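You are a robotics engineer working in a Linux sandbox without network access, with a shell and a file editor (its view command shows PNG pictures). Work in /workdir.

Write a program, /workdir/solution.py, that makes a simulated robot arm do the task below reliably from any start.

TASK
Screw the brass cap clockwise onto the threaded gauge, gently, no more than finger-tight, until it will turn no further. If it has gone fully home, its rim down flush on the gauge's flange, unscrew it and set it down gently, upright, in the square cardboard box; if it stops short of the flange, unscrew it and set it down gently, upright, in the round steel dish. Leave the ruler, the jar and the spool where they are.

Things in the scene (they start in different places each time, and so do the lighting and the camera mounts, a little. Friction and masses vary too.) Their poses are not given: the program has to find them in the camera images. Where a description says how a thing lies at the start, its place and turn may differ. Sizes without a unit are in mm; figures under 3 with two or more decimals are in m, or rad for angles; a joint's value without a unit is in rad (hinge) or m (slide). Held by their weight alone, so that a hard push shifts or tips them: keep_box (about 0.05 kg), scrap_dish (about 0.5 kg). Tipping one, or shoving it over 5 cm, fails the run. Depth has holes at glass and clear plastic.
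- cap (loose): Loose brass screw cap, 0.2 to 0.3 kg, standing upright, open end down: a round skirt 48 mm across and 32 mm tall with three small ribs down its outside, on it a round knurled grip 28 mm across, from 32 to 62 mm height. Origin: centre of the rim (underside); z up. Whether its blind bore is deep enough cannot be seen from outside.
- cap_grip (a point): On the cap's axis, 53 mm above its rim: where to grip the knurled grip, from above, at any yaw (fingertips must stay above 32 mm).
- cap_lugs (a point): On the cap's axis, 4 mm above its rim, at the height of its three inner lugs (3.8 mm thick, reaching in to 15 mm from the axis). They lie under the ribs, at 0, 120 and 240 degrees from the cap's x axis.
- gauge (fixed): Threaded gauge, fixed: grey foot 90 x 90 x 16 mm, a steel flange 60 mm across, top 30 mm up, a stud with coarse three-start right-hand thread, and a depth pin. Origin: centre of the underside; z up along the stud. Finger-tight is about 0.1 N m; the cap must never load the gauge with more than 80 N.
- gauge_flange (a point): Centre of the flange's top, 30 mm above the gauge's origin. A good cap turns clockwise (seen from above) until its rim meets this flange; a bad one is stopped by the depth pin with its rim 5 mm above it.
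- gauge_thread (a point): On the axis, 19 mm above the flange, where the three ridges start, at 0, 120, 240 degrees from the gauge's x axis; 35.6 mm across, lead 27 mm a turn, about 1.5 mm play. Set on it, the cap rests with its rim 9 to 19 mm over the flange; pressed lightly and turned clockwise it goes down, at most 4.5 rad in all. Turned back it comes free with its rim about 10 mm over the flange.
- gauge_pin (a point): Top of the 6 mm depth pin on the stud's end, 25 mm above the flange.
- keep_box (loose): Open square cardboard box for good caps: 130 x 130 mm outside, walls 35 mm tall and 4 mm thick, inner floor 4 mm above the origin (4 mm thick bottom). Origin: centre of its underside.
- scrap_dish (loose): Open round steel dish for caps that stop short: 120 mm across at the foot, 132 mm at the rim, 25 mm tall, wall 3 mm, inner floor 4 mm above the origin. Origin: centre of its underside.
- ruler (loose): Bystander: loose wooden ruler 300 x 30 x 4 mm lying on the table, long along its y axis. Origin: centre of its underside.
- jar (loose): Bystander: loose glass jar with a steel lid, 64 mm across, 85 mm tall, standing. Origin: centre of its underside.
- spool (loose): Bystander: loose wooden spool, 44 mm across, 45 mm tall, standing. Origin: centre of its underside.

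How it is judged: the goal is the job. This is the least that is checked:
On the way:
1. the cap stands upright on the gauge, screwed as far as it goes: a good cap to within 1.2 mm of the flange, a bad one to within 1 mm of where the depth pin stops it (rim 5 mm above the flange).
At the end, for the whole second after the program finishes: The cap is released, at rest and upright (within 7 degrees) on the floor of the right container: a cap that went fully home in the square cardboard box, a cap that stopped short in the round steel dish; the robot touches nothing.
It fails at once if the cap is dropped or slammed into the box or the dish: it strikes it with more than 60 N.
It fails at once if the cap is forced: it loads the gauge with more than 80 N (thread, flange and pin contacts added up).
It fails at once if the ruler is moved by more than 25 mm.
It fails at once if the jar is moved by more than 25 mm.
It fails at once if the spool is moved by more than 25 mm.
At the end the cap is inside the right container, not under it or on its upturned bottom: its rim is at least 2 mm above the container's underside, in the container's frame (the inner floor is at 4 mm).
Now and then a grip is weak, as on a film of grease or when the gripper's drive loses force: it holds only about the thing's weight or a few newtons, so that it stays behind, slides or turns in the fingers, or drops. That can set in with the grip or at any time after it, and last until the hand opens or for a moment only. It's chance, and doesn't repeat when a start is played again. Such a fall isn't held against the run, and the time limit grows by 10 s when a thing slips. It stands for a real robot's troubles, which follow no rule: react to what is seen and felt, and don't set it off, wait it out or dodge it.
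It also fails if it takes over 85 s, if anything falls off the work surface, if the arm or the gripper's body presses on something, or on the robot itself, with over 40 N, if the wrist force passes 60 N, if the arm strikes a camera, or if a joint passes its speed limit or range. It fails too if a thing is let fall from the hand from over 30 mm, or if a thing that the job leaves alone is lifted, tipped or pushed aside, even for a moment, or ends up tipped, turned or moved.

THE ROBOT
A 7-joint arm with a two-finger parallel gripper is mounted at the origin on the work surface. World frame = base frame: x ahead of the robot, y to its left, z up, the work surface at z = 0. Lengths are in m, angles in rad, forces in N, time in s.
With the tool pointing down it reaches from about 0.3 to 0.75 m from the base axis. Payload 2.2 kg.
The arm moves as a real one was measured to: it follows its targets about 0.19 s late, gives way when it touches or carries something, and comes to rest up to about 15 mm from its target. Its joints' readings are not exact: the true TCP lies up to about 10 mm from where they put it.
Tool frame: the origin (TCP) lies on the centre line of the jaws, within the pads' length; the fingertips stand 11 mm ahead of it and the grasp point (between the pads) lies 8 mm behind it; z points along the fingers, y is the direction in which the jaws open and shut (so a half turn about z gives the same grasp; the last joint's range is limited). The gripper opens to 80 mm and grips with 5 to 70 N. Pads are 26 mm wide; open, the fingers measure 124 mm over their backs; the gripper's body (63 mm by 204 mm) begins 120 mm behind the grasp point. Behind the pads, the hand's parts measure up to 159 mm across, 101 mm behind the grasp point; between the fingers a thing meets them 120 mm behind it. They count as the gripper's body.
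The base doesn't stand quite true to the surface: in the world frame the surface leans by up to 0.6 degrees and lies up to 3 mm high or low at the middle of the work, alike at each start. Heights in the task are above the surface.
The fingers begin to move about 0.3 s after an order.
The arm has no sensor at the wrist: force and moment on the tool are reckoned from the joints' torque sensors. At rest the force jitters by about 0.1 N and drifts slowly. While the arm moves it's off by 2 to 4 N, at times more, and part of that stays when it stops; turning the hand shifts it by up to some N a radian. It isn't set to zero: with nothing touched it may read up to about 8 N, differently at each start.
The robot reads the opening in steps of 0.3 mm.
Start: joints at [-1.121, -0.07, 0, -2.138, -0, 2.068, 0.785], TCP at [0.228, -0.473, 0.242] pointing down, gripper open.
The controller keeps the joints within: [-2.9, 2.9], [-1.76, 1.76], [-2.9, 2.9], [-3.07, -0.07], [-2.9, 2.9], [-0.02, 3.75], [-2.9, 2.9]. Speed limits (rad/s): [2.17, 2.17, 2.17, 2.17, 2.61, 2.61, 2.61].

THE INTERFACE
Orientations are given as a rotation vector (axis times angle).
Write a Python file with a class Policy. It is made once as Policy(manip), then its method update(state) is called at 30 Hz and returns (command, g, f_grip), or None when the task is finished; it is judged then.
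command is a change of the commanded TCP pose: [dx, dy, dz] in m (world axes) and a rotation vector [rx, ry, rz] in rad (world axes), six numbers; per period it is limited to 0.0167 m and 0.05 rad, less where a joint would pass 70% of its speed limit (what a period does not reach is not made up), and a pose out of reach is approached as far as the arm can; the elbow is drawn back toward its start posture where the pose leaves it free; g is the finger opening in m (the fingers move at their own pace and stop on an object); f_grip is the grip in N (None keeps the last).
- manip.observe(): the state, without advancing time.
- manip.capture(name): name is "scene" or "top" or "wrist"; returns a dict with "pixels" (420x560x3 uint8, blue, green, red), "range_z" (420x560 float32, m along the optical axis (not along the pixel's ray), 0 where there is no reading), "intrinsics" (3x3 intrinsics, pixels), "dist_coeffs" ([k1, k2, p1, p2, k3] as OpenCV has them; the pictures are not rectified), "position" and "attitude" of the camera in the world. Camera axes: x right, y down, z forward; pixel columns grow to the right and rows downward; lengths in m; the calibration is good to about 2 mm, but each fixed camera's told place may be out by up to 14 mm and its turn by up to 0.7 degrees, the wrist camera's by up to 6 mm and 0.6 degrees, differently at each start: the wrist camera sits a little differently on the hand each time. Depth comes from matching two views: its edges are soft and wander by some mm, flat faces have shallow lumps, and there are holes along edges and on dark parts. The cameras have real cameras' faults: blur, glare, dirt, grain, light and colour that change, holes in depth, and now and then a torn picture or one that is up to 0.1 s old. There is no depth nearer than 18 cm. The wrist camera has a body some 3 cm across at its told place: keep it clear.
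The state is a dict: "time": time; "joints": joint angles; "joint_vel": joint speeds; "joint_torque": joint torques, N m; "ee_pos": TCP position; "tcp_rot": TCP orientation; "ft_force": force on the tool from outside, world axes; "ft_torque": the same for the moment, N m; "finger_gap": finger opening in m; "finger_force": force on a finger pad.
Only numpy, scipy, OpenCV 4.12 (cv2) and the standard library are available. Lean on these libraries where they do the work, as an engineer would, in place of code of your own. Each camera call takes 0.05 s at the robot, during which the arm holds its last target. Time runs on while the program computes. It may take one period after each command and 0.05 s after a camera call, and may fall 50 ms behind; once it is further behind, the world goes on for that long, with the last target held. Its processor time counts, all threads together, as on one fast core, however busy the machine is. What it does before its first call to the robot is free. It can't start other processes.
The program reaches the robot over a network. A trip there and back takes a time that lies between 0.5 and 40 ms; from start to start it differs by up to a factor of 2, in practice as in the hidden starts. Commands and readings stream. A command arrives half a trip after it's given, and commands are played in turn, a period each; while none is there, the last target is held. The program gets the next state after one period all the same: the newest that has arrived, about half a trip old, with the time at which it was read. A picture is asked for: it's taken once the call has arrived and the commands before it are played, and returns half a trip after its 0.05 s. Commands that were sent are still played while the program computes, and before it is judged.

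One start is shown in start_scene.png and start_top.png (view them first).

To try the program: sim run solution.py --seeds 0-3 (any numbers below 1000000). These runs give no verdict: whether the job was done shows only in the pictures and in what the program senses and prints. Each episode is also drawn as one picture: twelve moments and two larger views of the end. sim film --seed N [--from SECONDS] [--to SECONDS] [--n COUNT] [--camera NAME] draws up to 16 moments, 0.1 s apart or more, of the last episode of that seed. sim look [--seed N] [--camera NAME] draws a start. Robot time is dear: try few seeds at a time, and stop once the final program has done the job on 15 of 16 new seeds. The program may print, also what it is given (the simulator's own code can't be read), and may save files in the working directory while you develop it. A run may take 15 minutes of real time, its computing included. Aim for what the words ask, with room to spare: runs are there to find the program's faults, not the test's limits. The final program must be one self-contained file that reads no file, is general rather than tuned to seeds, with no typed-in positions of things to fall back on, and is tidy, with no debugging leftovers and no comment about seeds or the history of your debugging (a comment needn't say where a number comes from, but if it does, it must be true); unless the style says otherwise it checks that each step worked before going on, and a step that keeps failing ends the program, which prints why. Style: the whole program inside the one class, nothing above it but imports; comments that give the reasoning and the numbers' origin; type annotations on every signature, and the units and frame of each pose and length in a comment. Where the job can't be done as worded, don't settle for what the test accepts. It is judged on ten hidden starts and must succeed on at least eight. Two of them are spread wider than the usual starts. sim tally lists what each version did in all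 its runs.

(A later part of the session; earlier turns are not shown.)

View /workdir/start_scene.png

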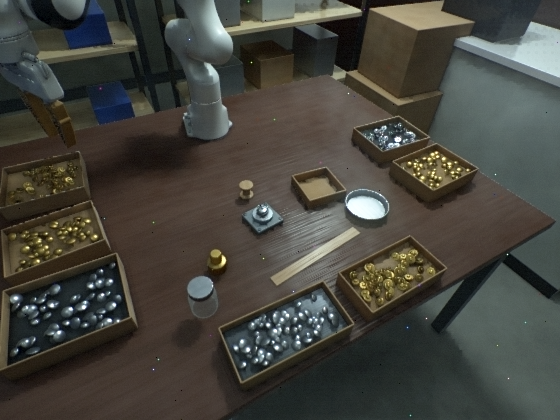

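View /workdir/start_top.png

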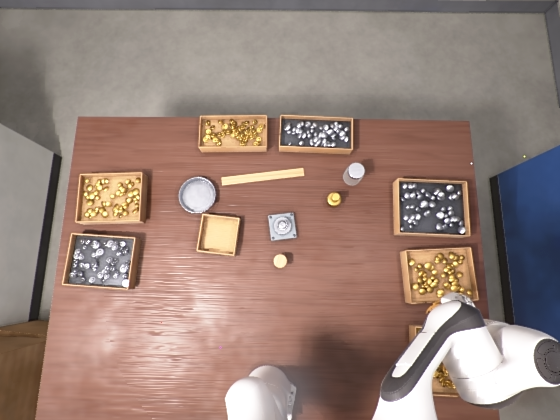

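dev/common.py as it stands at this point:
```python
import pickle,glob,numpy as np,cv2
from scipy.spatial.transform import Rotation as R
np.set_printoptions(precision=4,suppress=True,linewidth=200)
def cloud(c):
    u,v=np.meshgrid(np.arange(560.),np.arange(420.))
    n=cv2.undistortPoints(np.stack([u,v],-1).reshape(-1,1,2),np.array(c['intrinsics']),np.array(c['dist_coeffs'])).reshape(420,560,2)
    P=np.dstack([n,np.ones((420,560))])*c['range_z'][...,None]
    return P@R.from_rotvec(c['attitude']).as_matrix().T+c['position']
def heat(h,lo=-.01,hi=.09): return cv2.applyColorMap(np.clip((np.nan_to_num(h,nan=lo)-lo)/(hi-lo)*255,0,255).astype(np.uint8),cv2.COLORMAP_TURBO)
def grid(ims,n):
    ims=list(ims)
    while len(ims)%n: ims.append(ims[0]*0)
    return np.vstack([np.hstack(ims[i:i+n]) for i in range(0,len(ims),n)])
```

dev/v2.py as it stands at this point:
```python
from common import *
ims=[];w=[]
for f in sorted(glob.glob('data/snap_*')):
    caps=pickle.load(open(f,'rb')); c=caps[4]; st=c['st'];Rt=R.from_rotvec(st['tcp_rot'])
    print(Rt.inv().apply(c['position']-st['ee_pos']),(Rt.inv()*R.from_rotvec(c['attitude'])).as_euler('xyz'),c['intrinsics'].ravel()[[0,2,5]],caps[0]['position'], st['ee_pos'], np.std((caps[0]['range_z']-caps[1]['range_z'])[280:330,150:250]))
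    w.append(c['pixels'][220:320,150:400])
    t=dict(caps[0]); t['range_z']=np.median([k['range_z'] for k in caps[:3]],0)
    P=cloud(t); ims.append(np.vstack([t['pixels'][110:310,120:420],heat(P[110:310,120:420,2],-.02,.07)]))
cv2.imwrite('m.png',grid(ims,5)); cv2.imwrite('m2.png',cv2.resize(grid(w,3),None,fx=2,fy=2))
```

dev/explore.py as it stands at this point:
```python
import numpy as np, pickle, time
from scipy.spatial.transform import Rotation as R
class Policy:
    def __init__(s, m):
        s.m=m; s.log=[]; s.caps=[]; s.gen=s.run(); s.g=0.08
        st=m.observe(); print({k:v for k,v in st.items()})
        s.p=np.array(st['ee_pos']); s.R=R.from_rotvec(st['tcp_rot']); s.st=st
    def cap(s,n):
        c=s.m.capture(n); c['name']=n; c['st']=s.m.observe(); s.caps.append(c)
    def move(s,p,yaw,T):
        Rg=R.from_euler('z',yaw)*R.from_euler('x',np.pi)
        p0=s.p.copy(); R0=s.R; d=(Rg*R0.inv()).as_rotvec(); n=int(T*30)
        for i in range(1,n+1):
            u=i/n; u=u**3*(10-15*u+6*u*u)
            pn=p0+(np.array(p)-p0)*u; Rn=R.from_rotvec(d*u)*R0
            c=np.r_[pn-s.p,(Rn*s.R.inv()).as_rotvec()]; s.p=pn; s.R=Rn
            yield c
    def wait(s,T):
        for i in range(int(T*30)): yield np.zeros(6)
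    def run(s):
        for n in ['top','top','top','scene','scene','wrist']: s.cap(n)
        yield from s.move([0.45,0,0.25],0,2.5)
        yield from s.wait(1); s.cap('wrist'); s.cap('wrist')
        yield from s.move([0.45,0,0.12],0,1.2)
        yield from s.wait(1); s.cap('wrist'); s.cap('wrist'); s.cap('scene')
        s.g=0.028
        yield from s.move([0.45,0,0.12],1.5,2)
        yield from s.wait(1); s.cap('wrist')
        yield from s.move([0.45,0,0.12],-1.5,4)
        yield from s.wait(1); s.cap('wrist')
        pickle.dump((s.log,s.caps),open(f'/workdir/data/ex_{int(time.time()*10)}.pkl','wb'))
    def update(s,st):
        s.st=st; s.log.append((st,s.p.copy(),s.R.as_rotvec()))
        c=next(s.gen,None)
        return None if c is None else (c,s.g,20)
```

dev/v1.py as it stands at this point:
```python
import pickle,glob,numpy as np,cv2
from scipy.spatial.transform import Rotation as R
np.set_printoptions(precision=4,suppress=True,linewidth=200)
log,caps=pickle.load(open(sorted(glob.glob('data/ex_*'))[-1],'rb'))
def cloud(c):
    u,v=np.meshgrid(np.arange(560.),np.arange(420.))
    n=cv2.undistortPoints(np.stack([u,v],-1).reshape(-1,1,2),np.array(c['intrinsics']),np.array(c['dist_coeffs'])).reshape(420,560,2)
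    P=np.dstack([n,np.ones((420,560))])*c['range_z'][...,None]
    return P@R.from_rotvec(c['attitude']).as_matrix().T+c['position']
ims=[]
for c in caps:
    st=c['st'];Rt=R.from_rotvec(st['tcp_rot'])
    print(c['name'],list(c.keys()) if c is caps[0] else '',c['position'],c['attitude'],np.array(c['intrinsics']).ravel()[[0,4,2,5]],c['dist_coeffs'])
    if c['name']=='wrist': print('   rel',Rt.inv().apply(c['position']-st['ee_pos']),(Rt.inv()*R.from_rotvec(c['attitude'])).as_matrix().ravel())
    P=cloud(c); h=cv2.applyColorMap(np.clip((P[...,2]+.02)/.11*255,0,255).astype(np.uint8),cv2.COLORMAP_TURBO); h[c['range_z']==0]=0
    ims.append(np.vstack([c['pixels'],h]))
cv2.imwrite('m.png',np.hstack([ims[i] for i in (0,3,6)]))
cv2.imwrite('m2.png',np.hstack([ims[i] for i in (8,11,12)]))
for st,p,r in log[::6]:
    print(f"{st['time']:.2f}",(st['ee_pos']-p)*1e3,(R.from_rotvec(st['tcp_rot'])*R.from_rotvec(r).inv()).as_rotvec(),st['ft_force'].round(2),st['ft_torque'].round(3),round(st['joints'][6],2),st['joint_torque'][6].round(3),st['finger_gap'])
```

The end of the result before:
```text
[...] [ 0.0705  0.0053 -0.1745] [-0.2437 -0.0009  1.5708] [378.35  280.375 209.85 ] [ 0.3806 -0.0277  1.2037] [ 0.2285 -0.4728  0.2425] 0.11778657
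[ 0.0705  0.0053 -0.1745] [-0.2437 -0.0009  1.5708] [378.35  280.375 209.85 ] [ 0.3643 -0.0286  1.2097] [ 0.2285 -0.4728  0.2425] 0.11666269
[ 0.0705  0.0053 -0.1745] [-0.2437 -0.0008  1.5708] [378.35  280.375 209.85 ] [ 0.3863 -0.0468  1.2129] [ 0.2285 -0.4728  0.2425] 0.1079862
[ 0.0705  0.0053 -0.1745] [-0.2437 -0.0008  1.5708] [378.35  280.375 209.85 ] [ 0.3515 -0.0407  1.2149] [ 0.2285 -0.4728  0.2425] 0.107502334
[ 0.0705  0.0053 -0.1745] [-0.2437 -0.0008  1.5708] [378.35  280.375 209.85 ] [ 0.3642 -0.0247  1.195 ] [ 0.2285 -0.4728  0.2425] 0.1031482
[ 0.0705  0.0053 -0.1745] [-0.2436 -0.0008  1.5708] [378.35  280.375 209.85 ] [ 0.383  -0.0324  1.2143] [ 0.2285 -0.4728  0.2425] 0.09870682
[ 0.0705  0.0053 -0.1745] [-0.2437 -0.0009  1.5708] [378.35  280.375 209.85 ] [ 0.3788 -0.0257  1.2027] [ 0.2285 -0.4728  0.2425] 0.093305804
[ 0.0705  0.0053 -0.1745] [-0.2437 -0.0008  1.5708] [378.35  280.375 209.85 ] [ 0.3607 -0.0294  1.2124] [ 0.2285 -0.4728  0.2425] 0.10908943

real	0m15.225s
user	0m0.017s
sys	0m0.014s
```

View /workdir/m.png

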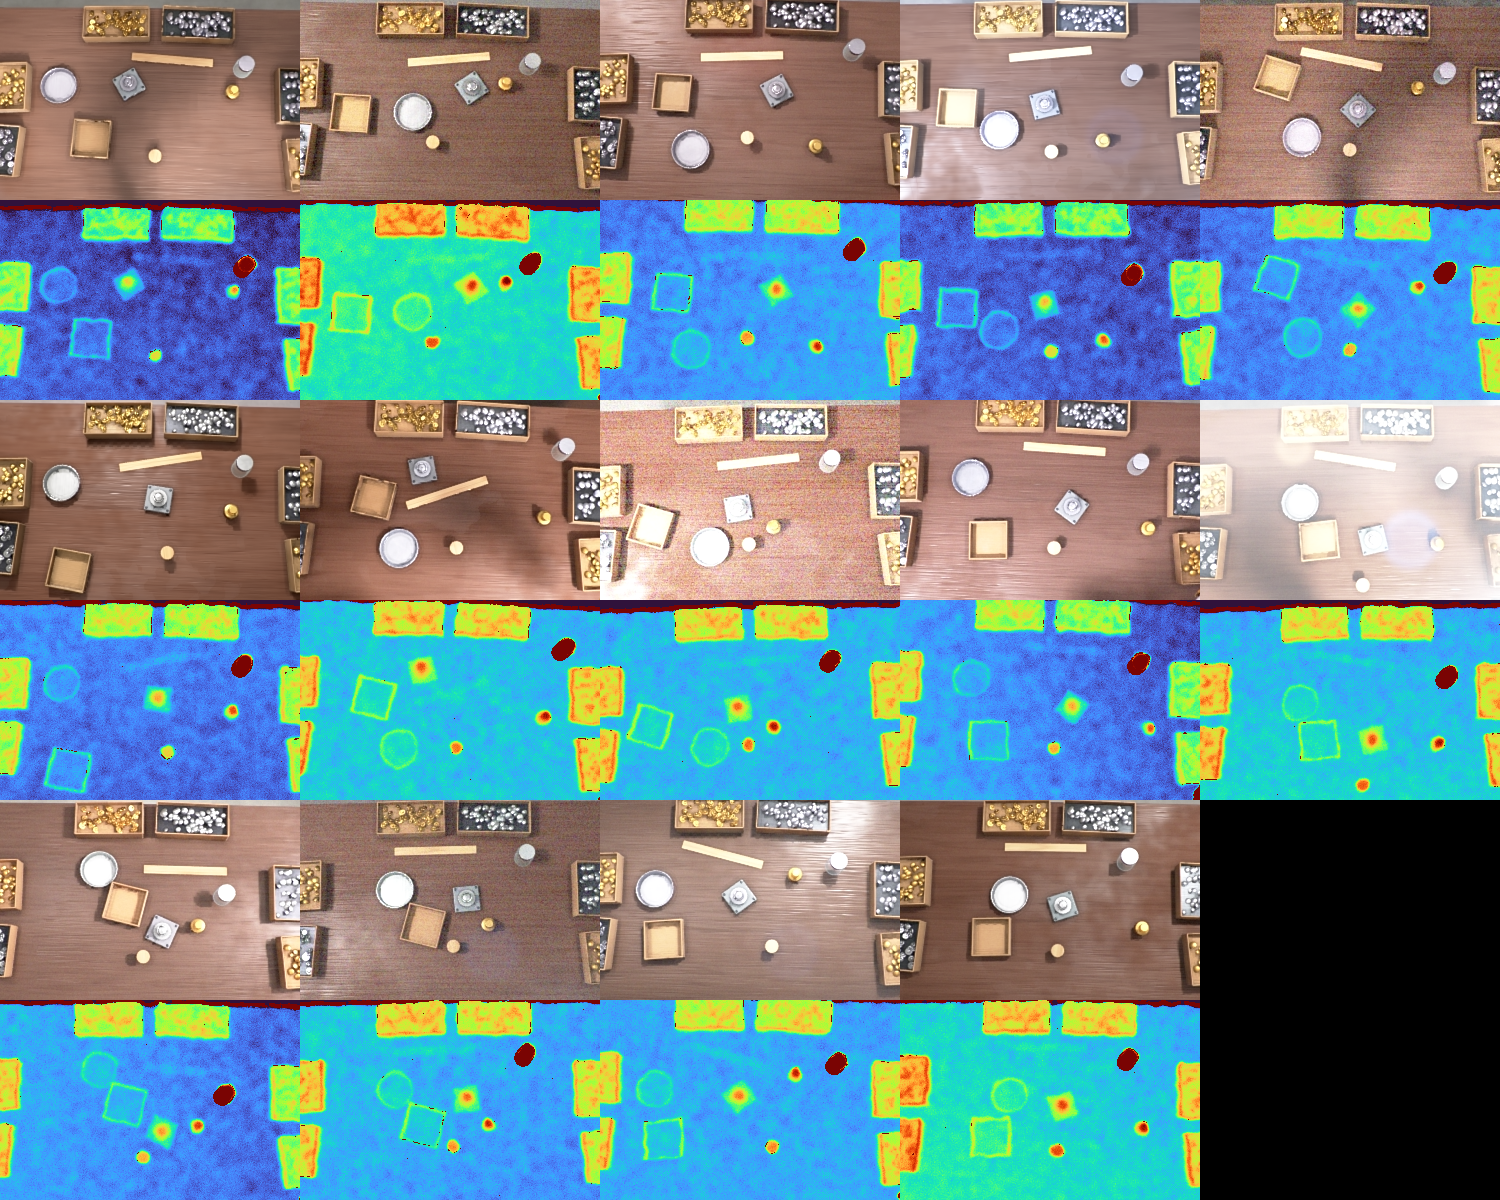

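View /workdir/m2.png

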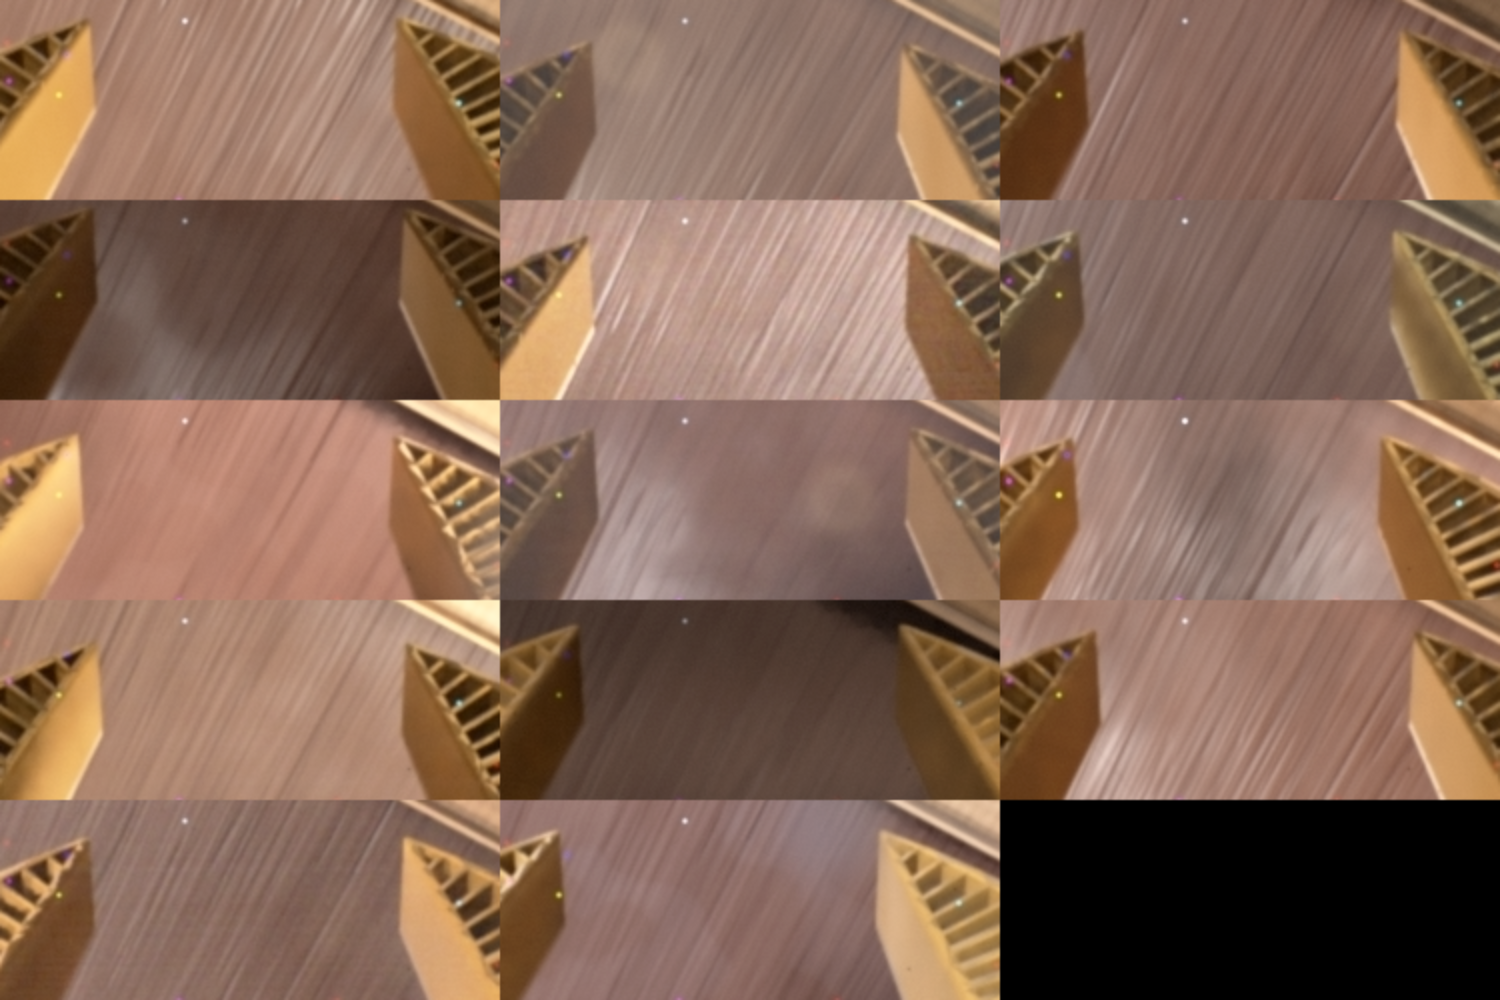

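```bash
cd /workdir; cat > dev/coarse.py <<'E'
from common import *
import time
CELL=0.003; X0,Y0=0.15,-0.6; NX,NY=240,400
def hmap(c):
    P=cloud(c)[c['range_z']>0]
    P=P[(P[:,0]>X0)&(P[:,0]<X0+NX*CELL-CELL)&(np.abs(P[:,1])<0.597)]
    S=P[::9]; S=S[np.abs(S[:,2])<0.04]
    A=np.c_[S[:,:2],np.ones(len(S))]; co=np.array([0,0,np.percentile(S[:,2],35)])
    for tol in (.015,.01,.006,.004,.004):
        k=np.abs(A@co-S[:,2])<tol; co=np.linalg.lstsq(A[k],S[k,2],rcond=None)[0]
    h=P[:,2]-P[:,:2]@co[:2]-co[2]
    idx=np.round((P[:,0]-X0)/CELL).astype(int)*NY+np.round((P[:,1]-Y0)/CELL).astype(int)
    s=np.bincount(idx,np.clip(h,-.03,.12),NX*NY).reshape(NX,NY).astype(np.float32); n=np.bincount(idx,None,NX*NY).reshape(NX,NY).astype(np.float32)
    s=cv2.GaussianBlur(s,(0,0),.7); n=cv2.GaussianBlur(n,(0,0),.7)
    return np.where(n>.02,s/np.maximum(n,1e-6),0).astype(np.float32)
def model(kind,x,y):
    r=np.hypot(x,y); q=np.maximum(abs(x),abs(y))
    if kind=='cap': return np.select([r<.014,r<.024],[.062,.032])
    if kind=='spool': return np.select([r<.022],[.045])
    if kind=='jar': return np.select([r<.032],[.085])
    if kind=='gauge': return np.select([r<.003,r<.016,r<.03,q<.045],[.055,.05,.03,.016])
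    if kind=='box': return np.select([q<.058,q<.066],[.004,.035])
    if kind=='dish': return np.select([r<.060,r<.066],[.004,.025])
def templ(kind,yaw,rad):
    n=int(rad/CELL); k=(np.arange(3*(2*n+1))-(3*n+1))*CELL/3; x,y=np.meshgrid(k,k,indexing='ij')
    c,s=np.cos(yaw),np.sin(yaw)
    T=cv2.GaussianBlur(model(kind,c*x+s*y,-s*x+c*y).astype(np.float32),(0,0),4.5)[1::3,1::3]
    return np.ascontiguousarray(T)
RAD=dict(cap=.036,spool=.036,jar=.045,gauge=.066,box=.085,dish=.075)
TP={k:[templ(k,a,RAD[k]) for a in (np.arange(0,90,10 if k=='box' else 22.5)*np.pi/180 if k in('box','gauge') else [0])] for k in RAD}
def find(H,kind):
    best=None
    for T in TP[kind]:
        n=T.shape[0]//2
        Hp=cv2.copyMakeBorder(H,n,n,n,n,cv2.BORDER_CONSTANT,value=0)
        S=1-cv2.matchTemplate(Hp,T,cv2.TM_SQDIFF)/(T**2).sum() if kind not in('box','dish') else cv2.matchTemplate(np.clip(Hp,0,.02),T,cv2.TM_CCOEFF_NORMED)
        best=S if best is None else np.maximum(best,S)
    out=[]
    for _ in range(3):
        i,j=np.unravel_index(best.argmax(),best.shape); out.append((X0+i*CELL,Y0+j*CELL,best[i,j])); cv2.circle(best,(int(j),int(i)),14,-9,-1)
    return out
if __name__=='__main__':
    ims=[]
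    for f in sorted(glob.glob('data/snap_*')):
        caps=pickle.load(open(f,'rb')); t=dict(caps[0]); t['range_z']=np.median([k['range_z'] for k in caps[:3]],0)
        t0=time.time();H=hmap(t); im=heat(H,-.01,.07); s=''
        for k in RAD:
            o=find(H,k); s+=f' {k} ({o[0][0]:.2f},{o[0][1]:.2f}) '+' '.join(f'{a[2]:.2f}' for a in o[:2])+' |'
            cv2.putText(im,k[0],(int((o[0][1]-Y0)/CELL)+8,int((o[0][0]-X0)/CELL)),0,.6,(255,255,255),2)
        print(s,round(time.time()-t0,2)); ims.append(im)
    cv2.imwrite('m.png',grid(ims,4))
E
python3 dev/coarse.py
```

View /workdir/m.png

```text
 cap (0.61,-0.28) 0.98 0.95 | spool (0.38,-0.01) 0.97 0.95 | jar (0.70,-0.32) 0.92 0.65 | gauge (0.64,0.09) 0.98 0.59 | box (0.44,0.22) 0.81 0.47 | dish (0.63,0.35) 0.79 0.43 | 0.06
 cap (0.65,-0.21) 0.96 0.94 | spool (0.44,0.05) 0.96 0.91 | jar (0.72,-0.29) 0.90 0.65 | gauge (0.64,-0.08) 0.97 0.60 | box (0.54,0.34) 0.83 0.48 | dish (0.55,0.12) 0.87 0.40 | 0.05
 cap (0.40,-0.22) 0.98 0.93 | spool (0.40,-0.22) 0.93 0.92 | jar (0.75,-0.36) 0.90 0.68 | gauge (0.60,-0.08) 0.97 0.70 | box (0.58,0.29) 0.76 0.46 | dish (0.38,0.21) 0.86 0.46 | 0.05
 cap (0.39,-0.01) 0.96 0.92 | spool (0.39,-0.01) 0.98 0.85 | jar (0.65,-0.30) 0.90 0.65 | gauge (0.56,0.01) 0.98 0.73 | box (0.55,0.32) 0.83 0.47 | dish (0.47,0.17) 0.82 0.41 | 0.05
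 cap (0.63,-0.25) 0.96 0.96 | spool (0.41,-0.02) 0.97 0.91 | jar (0.68,-0.34) 0.90 0.63 | gauge (0.55,-0.04) 0.98 0.67 | box (0.66,0.25) 0.82 0.47 | dish (0.45,0.15) 0.87 0.40 | 0.05
 cap (0.54,-0.27) 0.95 0.95 | spool (0.40,-0.05) 0.97 0.89 | jar (0.71,-0.31) 0.88 0.68 | gauge (0.58,-0.02) 0.97 0.68 | box (0.32,0.28) 0.81 0.49 | dish (0.63,0.34) 0.82 0.42 | 0.05
 cap (0.41,-0.05) 0.94 0.91 | spool (0.41,-0.05) 0.97 0.84 | jar (0.77,-0.42) 0.90 0.68 | gauge (0.69,0.08) 0.96 0.75 | box (0.58,0.25) 0.88 0.47 | dish (0.41,0.15) 0.87 0.41 | 0.05
 cap (0.44,0.01) 0.96 0.96 | spool (0.44,0.01) 0.97 0.90 | jar (0.73,-0.29) 0.92 0.65 | gauge (0.57,0.04) 0.97 0.72 | box (0.51,0.35) 0.85 0.48 | dish (0.44,0.14) 0.86 0.45 | 0.05
 cap (0.39,-0.03) 0.97 0.97 | spool (0.39,-0.03) 0.99 0.93 | jar (0.69,-0.32) 0.93 0.66 | gauge (0.53,-0.09) 0.97 0.68 | box (0.41,0.20) 0.77 0.48 | dish (0.63,0.28) 0.75 0.44 | 0.05
 cap (0.41,-0.29) 0.96 0.96 | spool (0.27,-0.03) 0.98 0.92 | jar (0.64,-0.33) 0.91 0.65 | gauge (0.43,-0.07) 0.97 0.64 | box (0.43,0.12) 0.78 0.47 | dish (0.56,0.19) 0.60 0.39 | 0.05
 cap (0.38,0.02) 0.97 0.96 | spool (0.38,0.02) 0.99 0.91 | jar (0.59,-0.26) 0.93 0.67 | gauge (0.47,-0.04) 0.98 0.68 | box (0.56,0.09) 0.87 0.47 | dish (0.69,0.18) 0.55 0.46 | 0.05
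 cap (0.49,-0.12) 0.98 0.96 | spool (0.42,0.00) 0.98 0.94 | jar (0.74,-0.26) 0.91 0.66 | gauge (0.59,-0.05) 0.98 0.58 | box (0.49,0.10) 0.75 0.48 | dish (0.63,0.21) 0.58 0.46 | 0.05
 cap (0.40,-0.08) 0.96 0.95 | spool (0.40,-0.08) 0.98 0.89 | jar (0.69,-0.30) 0.93 0.66 | gauge (0.57,0.04) 0.98 0.69 | box (0.41,0.30) 0.78 0.49 | dish (0.59,0.34) 0.80 0.45 | 0.05
 cap (0.47,-0.30) 0.97 0.95 | spool (0.39,-0.01) 0.96 0.93 | jar (0.71,-0.25) 0.93 0.66 | gauge (0.54,-0.02) 0.98 0.68 | box (0.43,0.22) 0.80 0.49 | dish (0.58,0.17) 0.78 0.43 | 0.05
```

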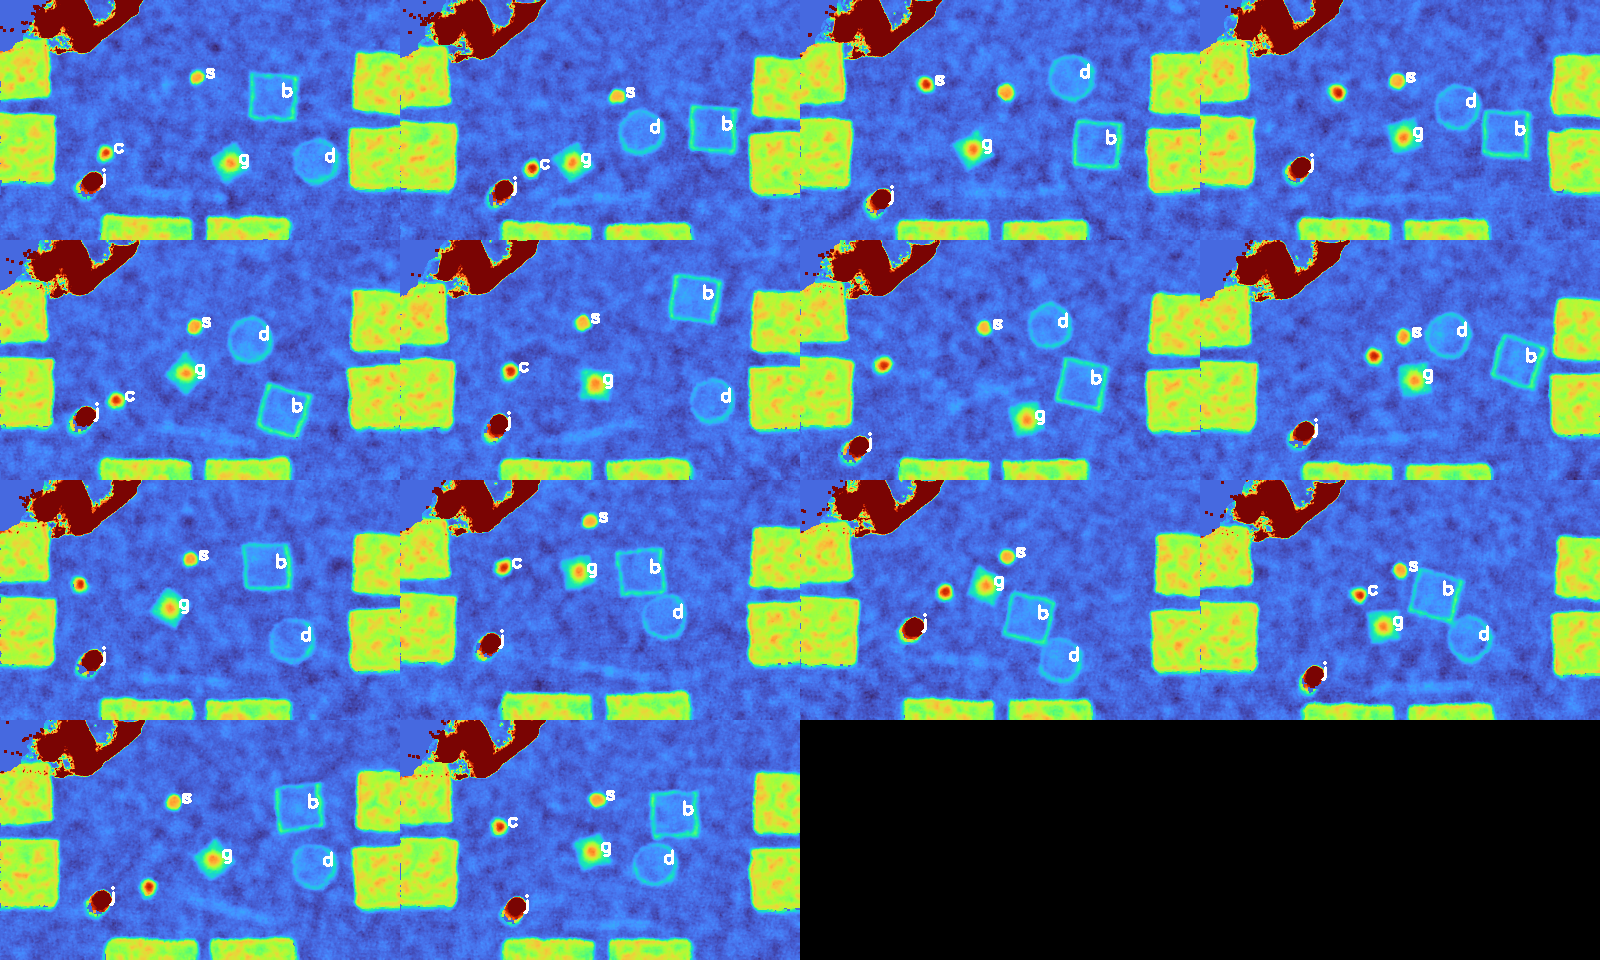

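```bash
cd /workdir; (sed -n '1,$p' dev/common.py | sed -n '1,8p'; sed -n '2,/^if __name__/p' dev/coarse.py | head -n -1; cat <<'E'
class Policy:
    def __init__(s, m):
        s.m=m; s.log=[]; s.caps=[]; s.gen=s.run(); s.g=0.08; s.f=20; s.tag=''
        st=m.observe()
        s.p=np.array(st['ee_pos']); s.R=R.from_rotvec(st['tcp_rot']); s.st=st
        s.ref=s.p.copy(); s.yaw=(s.R*R.from_euler('x',np.pi)).as_rotvec()[2]; s.I=np.zeros(6); s.kp=0; s.ki=0; s.mod=np.r_[s.ref,s.yaw]
    def cap(s,n,tag=''):
        c=s.m.capture(n); c['name']=n; c['tag']=tag; c['st']=s.m.observe(); s.caps.append(c); return c
    def step(s):
        rot=lambda y:R.from_euler('z',y)*R.from_euler('x',np.pi)
        s.mod+=(np.r_[s.ref,s.yaw]-s.mod)*0.145
        e=np.r_[s.mod[:3]-s.st['ee_pos'],(rot(s.mod[3])*R.from_rotvec(s.st['tcp_rot']).inv()).as_rotvec()]
        e[5]=0
        s.I+=s.ki*e/30; u=s.I+s.kp*e
        pn=s.ref+u[:3]; Rn=R.from_rotvec(u[3:])*rot(s.yaw)
        c=np.r_[pn-s.p,(Rn*s.R.inv()).as_rotvec()]
        c[:3]*=min(1,.016/(np.linalg.norm(c[:3])+1e-9)); c[3:]*=min(1,.049/(np.linalg.norm(c[3:])+1e-9))
        s.p=s.p+c[:3]; s.R=R.from_rotvec(c[3:])*s.R
        return c
    def move(s,p,yaw,T):
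        p0=s.ref.copy(); y0=s.yaw; n=int(T*30)
        for i in range(1,n+1):
            u=i/n; u=u*u*(3-2*u)
            s.ref=p0+(np.array(p)-p0)*u; s.yaw=y0+(yaw-y0)*u
            yield s.step()
    def wait(s,T):
        for i in range(int(T*30)): yield s.step()
    def run(s):
        H=hmap(s.cap('top')); g=np.array(find(H,'gauge')[0][:2])
        c=max(find(H,'cap')[:2],key=lambda o:H[round((o[0]-X0)/CELL),round((o[1]-Y0)/CELL)]); c=np.array(c[:2]); print(g,c)
        yield from s.move([*g,0.16],-1.0,2.5)
        s.kp,s.ki=1.0,3
        yield from s.wait(1.5); s.cap('wrist','g');s.cap('wrist','g')
        yield from s.move([*g,0.16],0.7,1.8)
        yield from s.wait(.7); s.cap('wrist','g')
        yield from s.move([*g,0.16],2.4,1.8)
        yield from s.wait(.7); s.cap('wrist','g')
        yield from s.move([*g,0.10],2.4,1)
        yield from s.wait(.7); k=s.cap('wrist','g'); g=np.array(find(hmap(k),'gauge')[0][:2])
        yield from s.move([*g,0.14],2.4,.6)
        s.kp,s.ki=2.0,6
        yield from s.move([*c,0.14],2.4,1.5)
        yield from s.wait(1.5); k=s.cap('wrist','c'); c=np.array(find(hmap(k),'cap')[0][:2]); print(g,c)
        yield from s.move([*c,0.09],2.4,1)
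        yield from s.wait(1); k=s.cap('wrist','c')
        yield from s.move([*c,0.06],2.4,1)
        yield from s.wait(1); k=s.cap('wrist','c')
        s.kp,s.ki=0,0
        s.g=0
        yield from s.wait(1.8); k=s.cap('wrist','h')
        s.kp,s.ki=1.5,5
        yield from s.move([*c,0.14],2.4,1)
        yield from s.wait(.7); k=s.cap('wrist','h')
        yield from s.move([*g,0.14],2.4,1.5)
        yield from s.wait(.7); k=s.cap('wrist','hg')
        yield from s.move([*g,0.125],2.4,.6)
        yield from s.wait(1); k=s.cap('wrist','hg')
        pickle.dump((s.log,s.caps),open(f'/workdir/data/ex_{int(time.time()*10)}.pkl','wb'))
    def update(s,st):
        s.st=st; s.log.append((st,s.p.copy(),s.R.as_rotvec(),s.mod.copy()))
        c=next(s.gen,None)
        return None if c is None else (c,s.g,s.f)
E
) > dev/explore2.py; sim run dev/explore2.py --seeds 1
cat > dev/v3.py <<'E'
from common import *
log,caps=pickle.load(open(sorted(glob.glob('data/ex_*'))[-1],'rb'))
ims=[np.vstack([c['pixels'][100:400,120:440],heat(np.where(c['range_z']>0,cloud(c)[...,2],np.nan),0,.13)[100:400,120:440]]) for c in caps[2:]]
cv2.imwrite('m.png',grid(ims,6))
for st,p,r,m in log[70::5]:
    rot=R.from_euler('z',m[3])*R.from_euler('x',np.pi)
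    print(f"{st['time']:.2f}",(m[:3]*1e3).round(),((st['ee_pos']-m[:3])*1e3).round(2),((p-m[:3])*1e3).round(1),(R.from_rotvec(st['tcp_rot'])*rot.inv()).as_rotvec().round(3),st['ft_force'].round(1),round(st['joints'][6],2),round(st['finger_gap'],4),round(st['finger_force'],1))
E
python3 dev/v3.py
```

View /workdir/m.png

```text
seed 1: stopped at 18.49 s: the force at the wrist passed 60 N (18.49 s, 0.1 s of it while the program computed)
  peaks (forces smoothed over 0.04 s; joint_speed as a share of its limit): {'wrist_N': 67.32, 'joint_speed': 0.63}
  printed:
    [ 0.639 -0.012] [ 0.519 -0.159]
    [ 0.654 -0.042] [ 0.537 -0.192]
seed 1 drawn, picture: /workdir/pics/film_16_1.png
1 run
Traceback (most recent call last):
  File "/workdir/dev/v3.py", line 5, in <module>
    for st,p,r,m in log[70::5]:
        ^^^^^^^^
ValueError: not enough values to unpack (expected 4, got 3)
```

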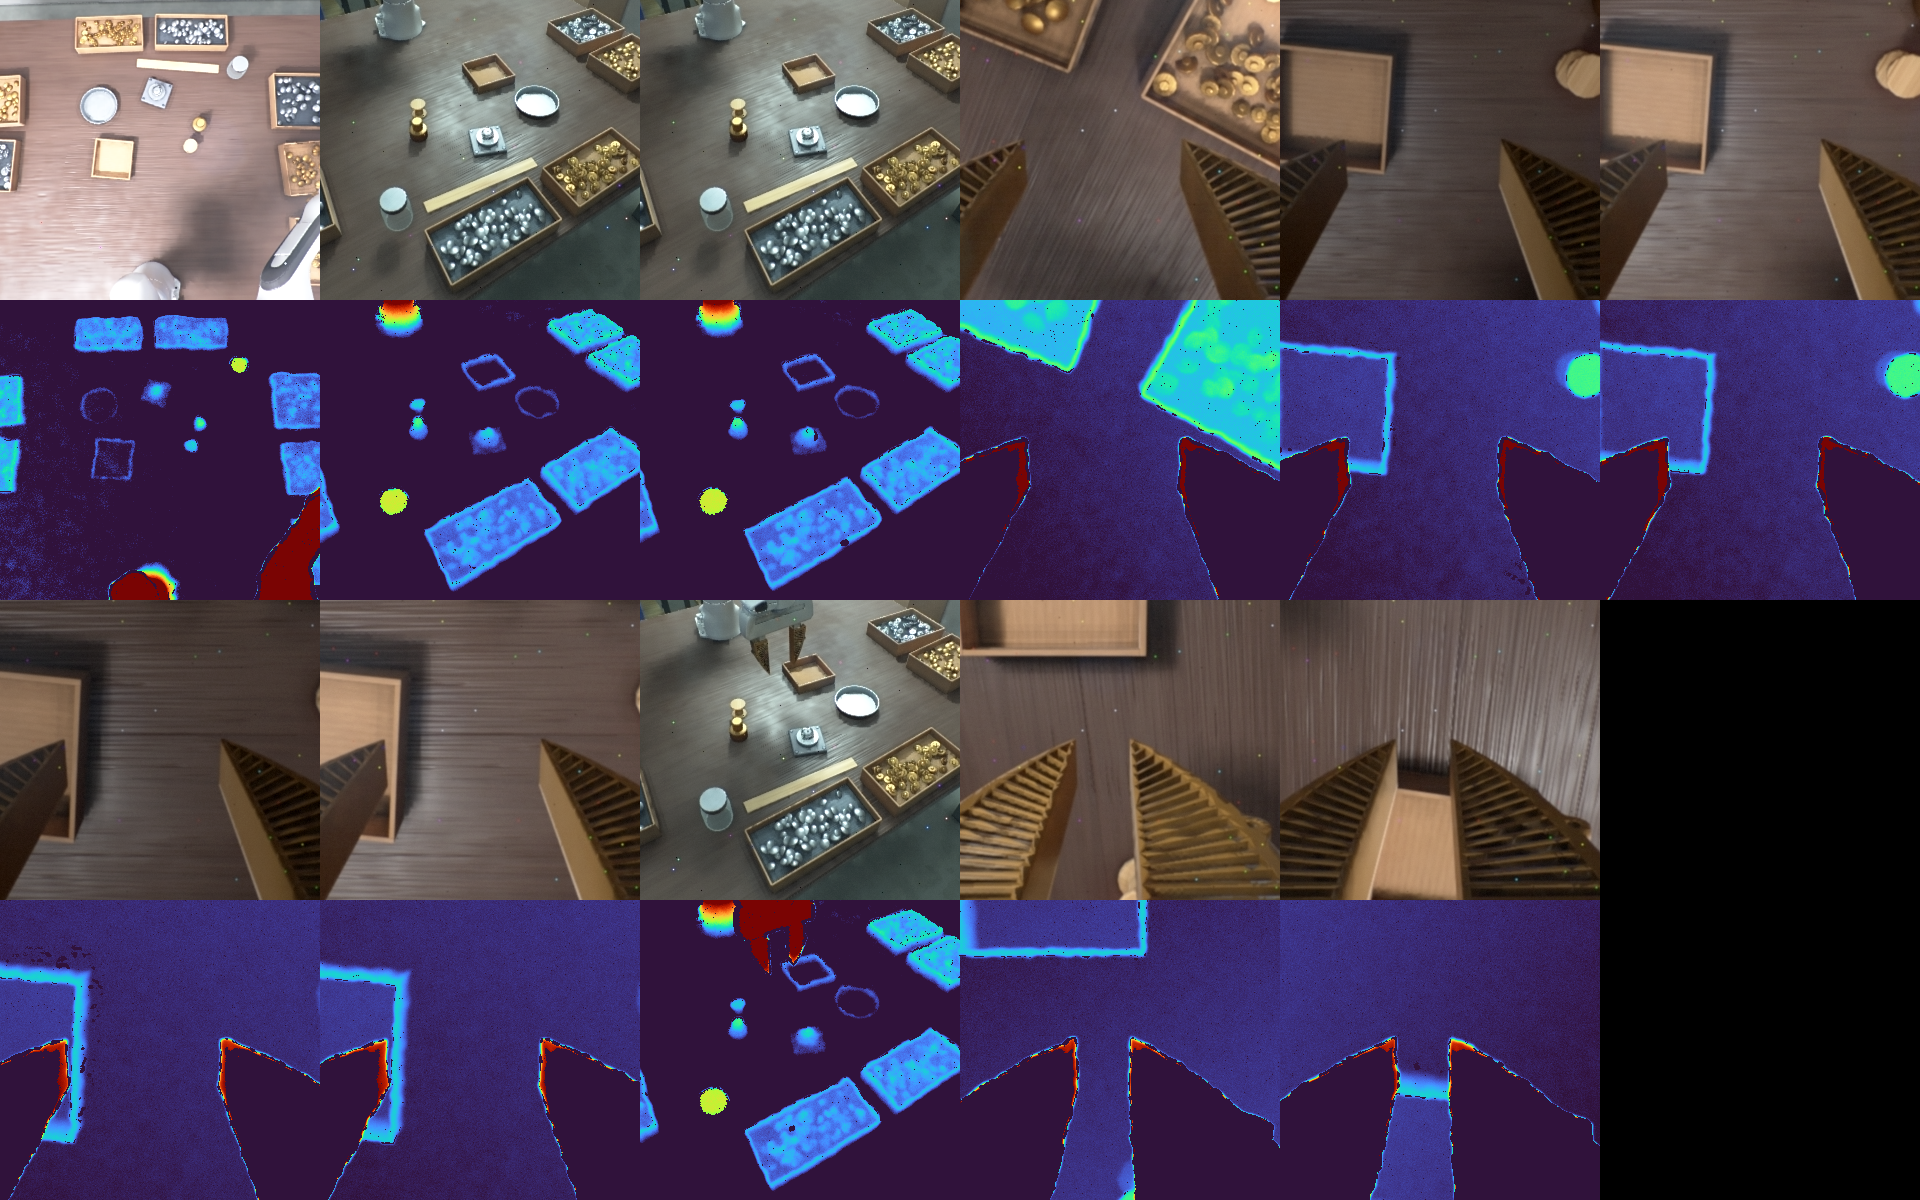

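View /workdir/pics/film_16_1.png

```bash
cd /workdir; sim film --seed 1 --from 14 --to 18.5 --n 12 --camera wrist
```

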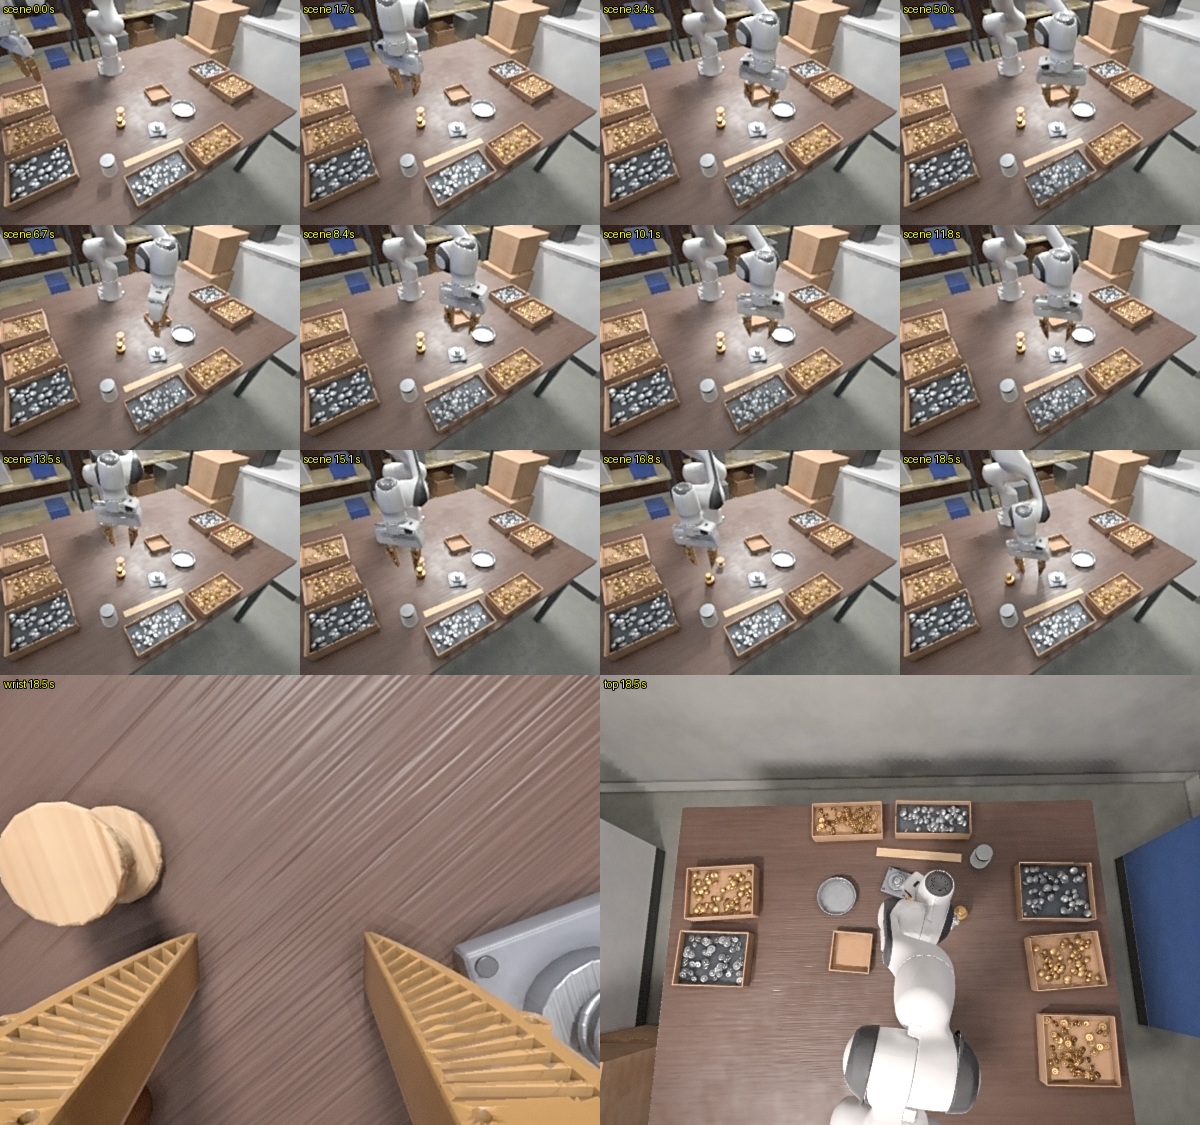

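```text
picture: /workdir/pics/part_0_1.png
```

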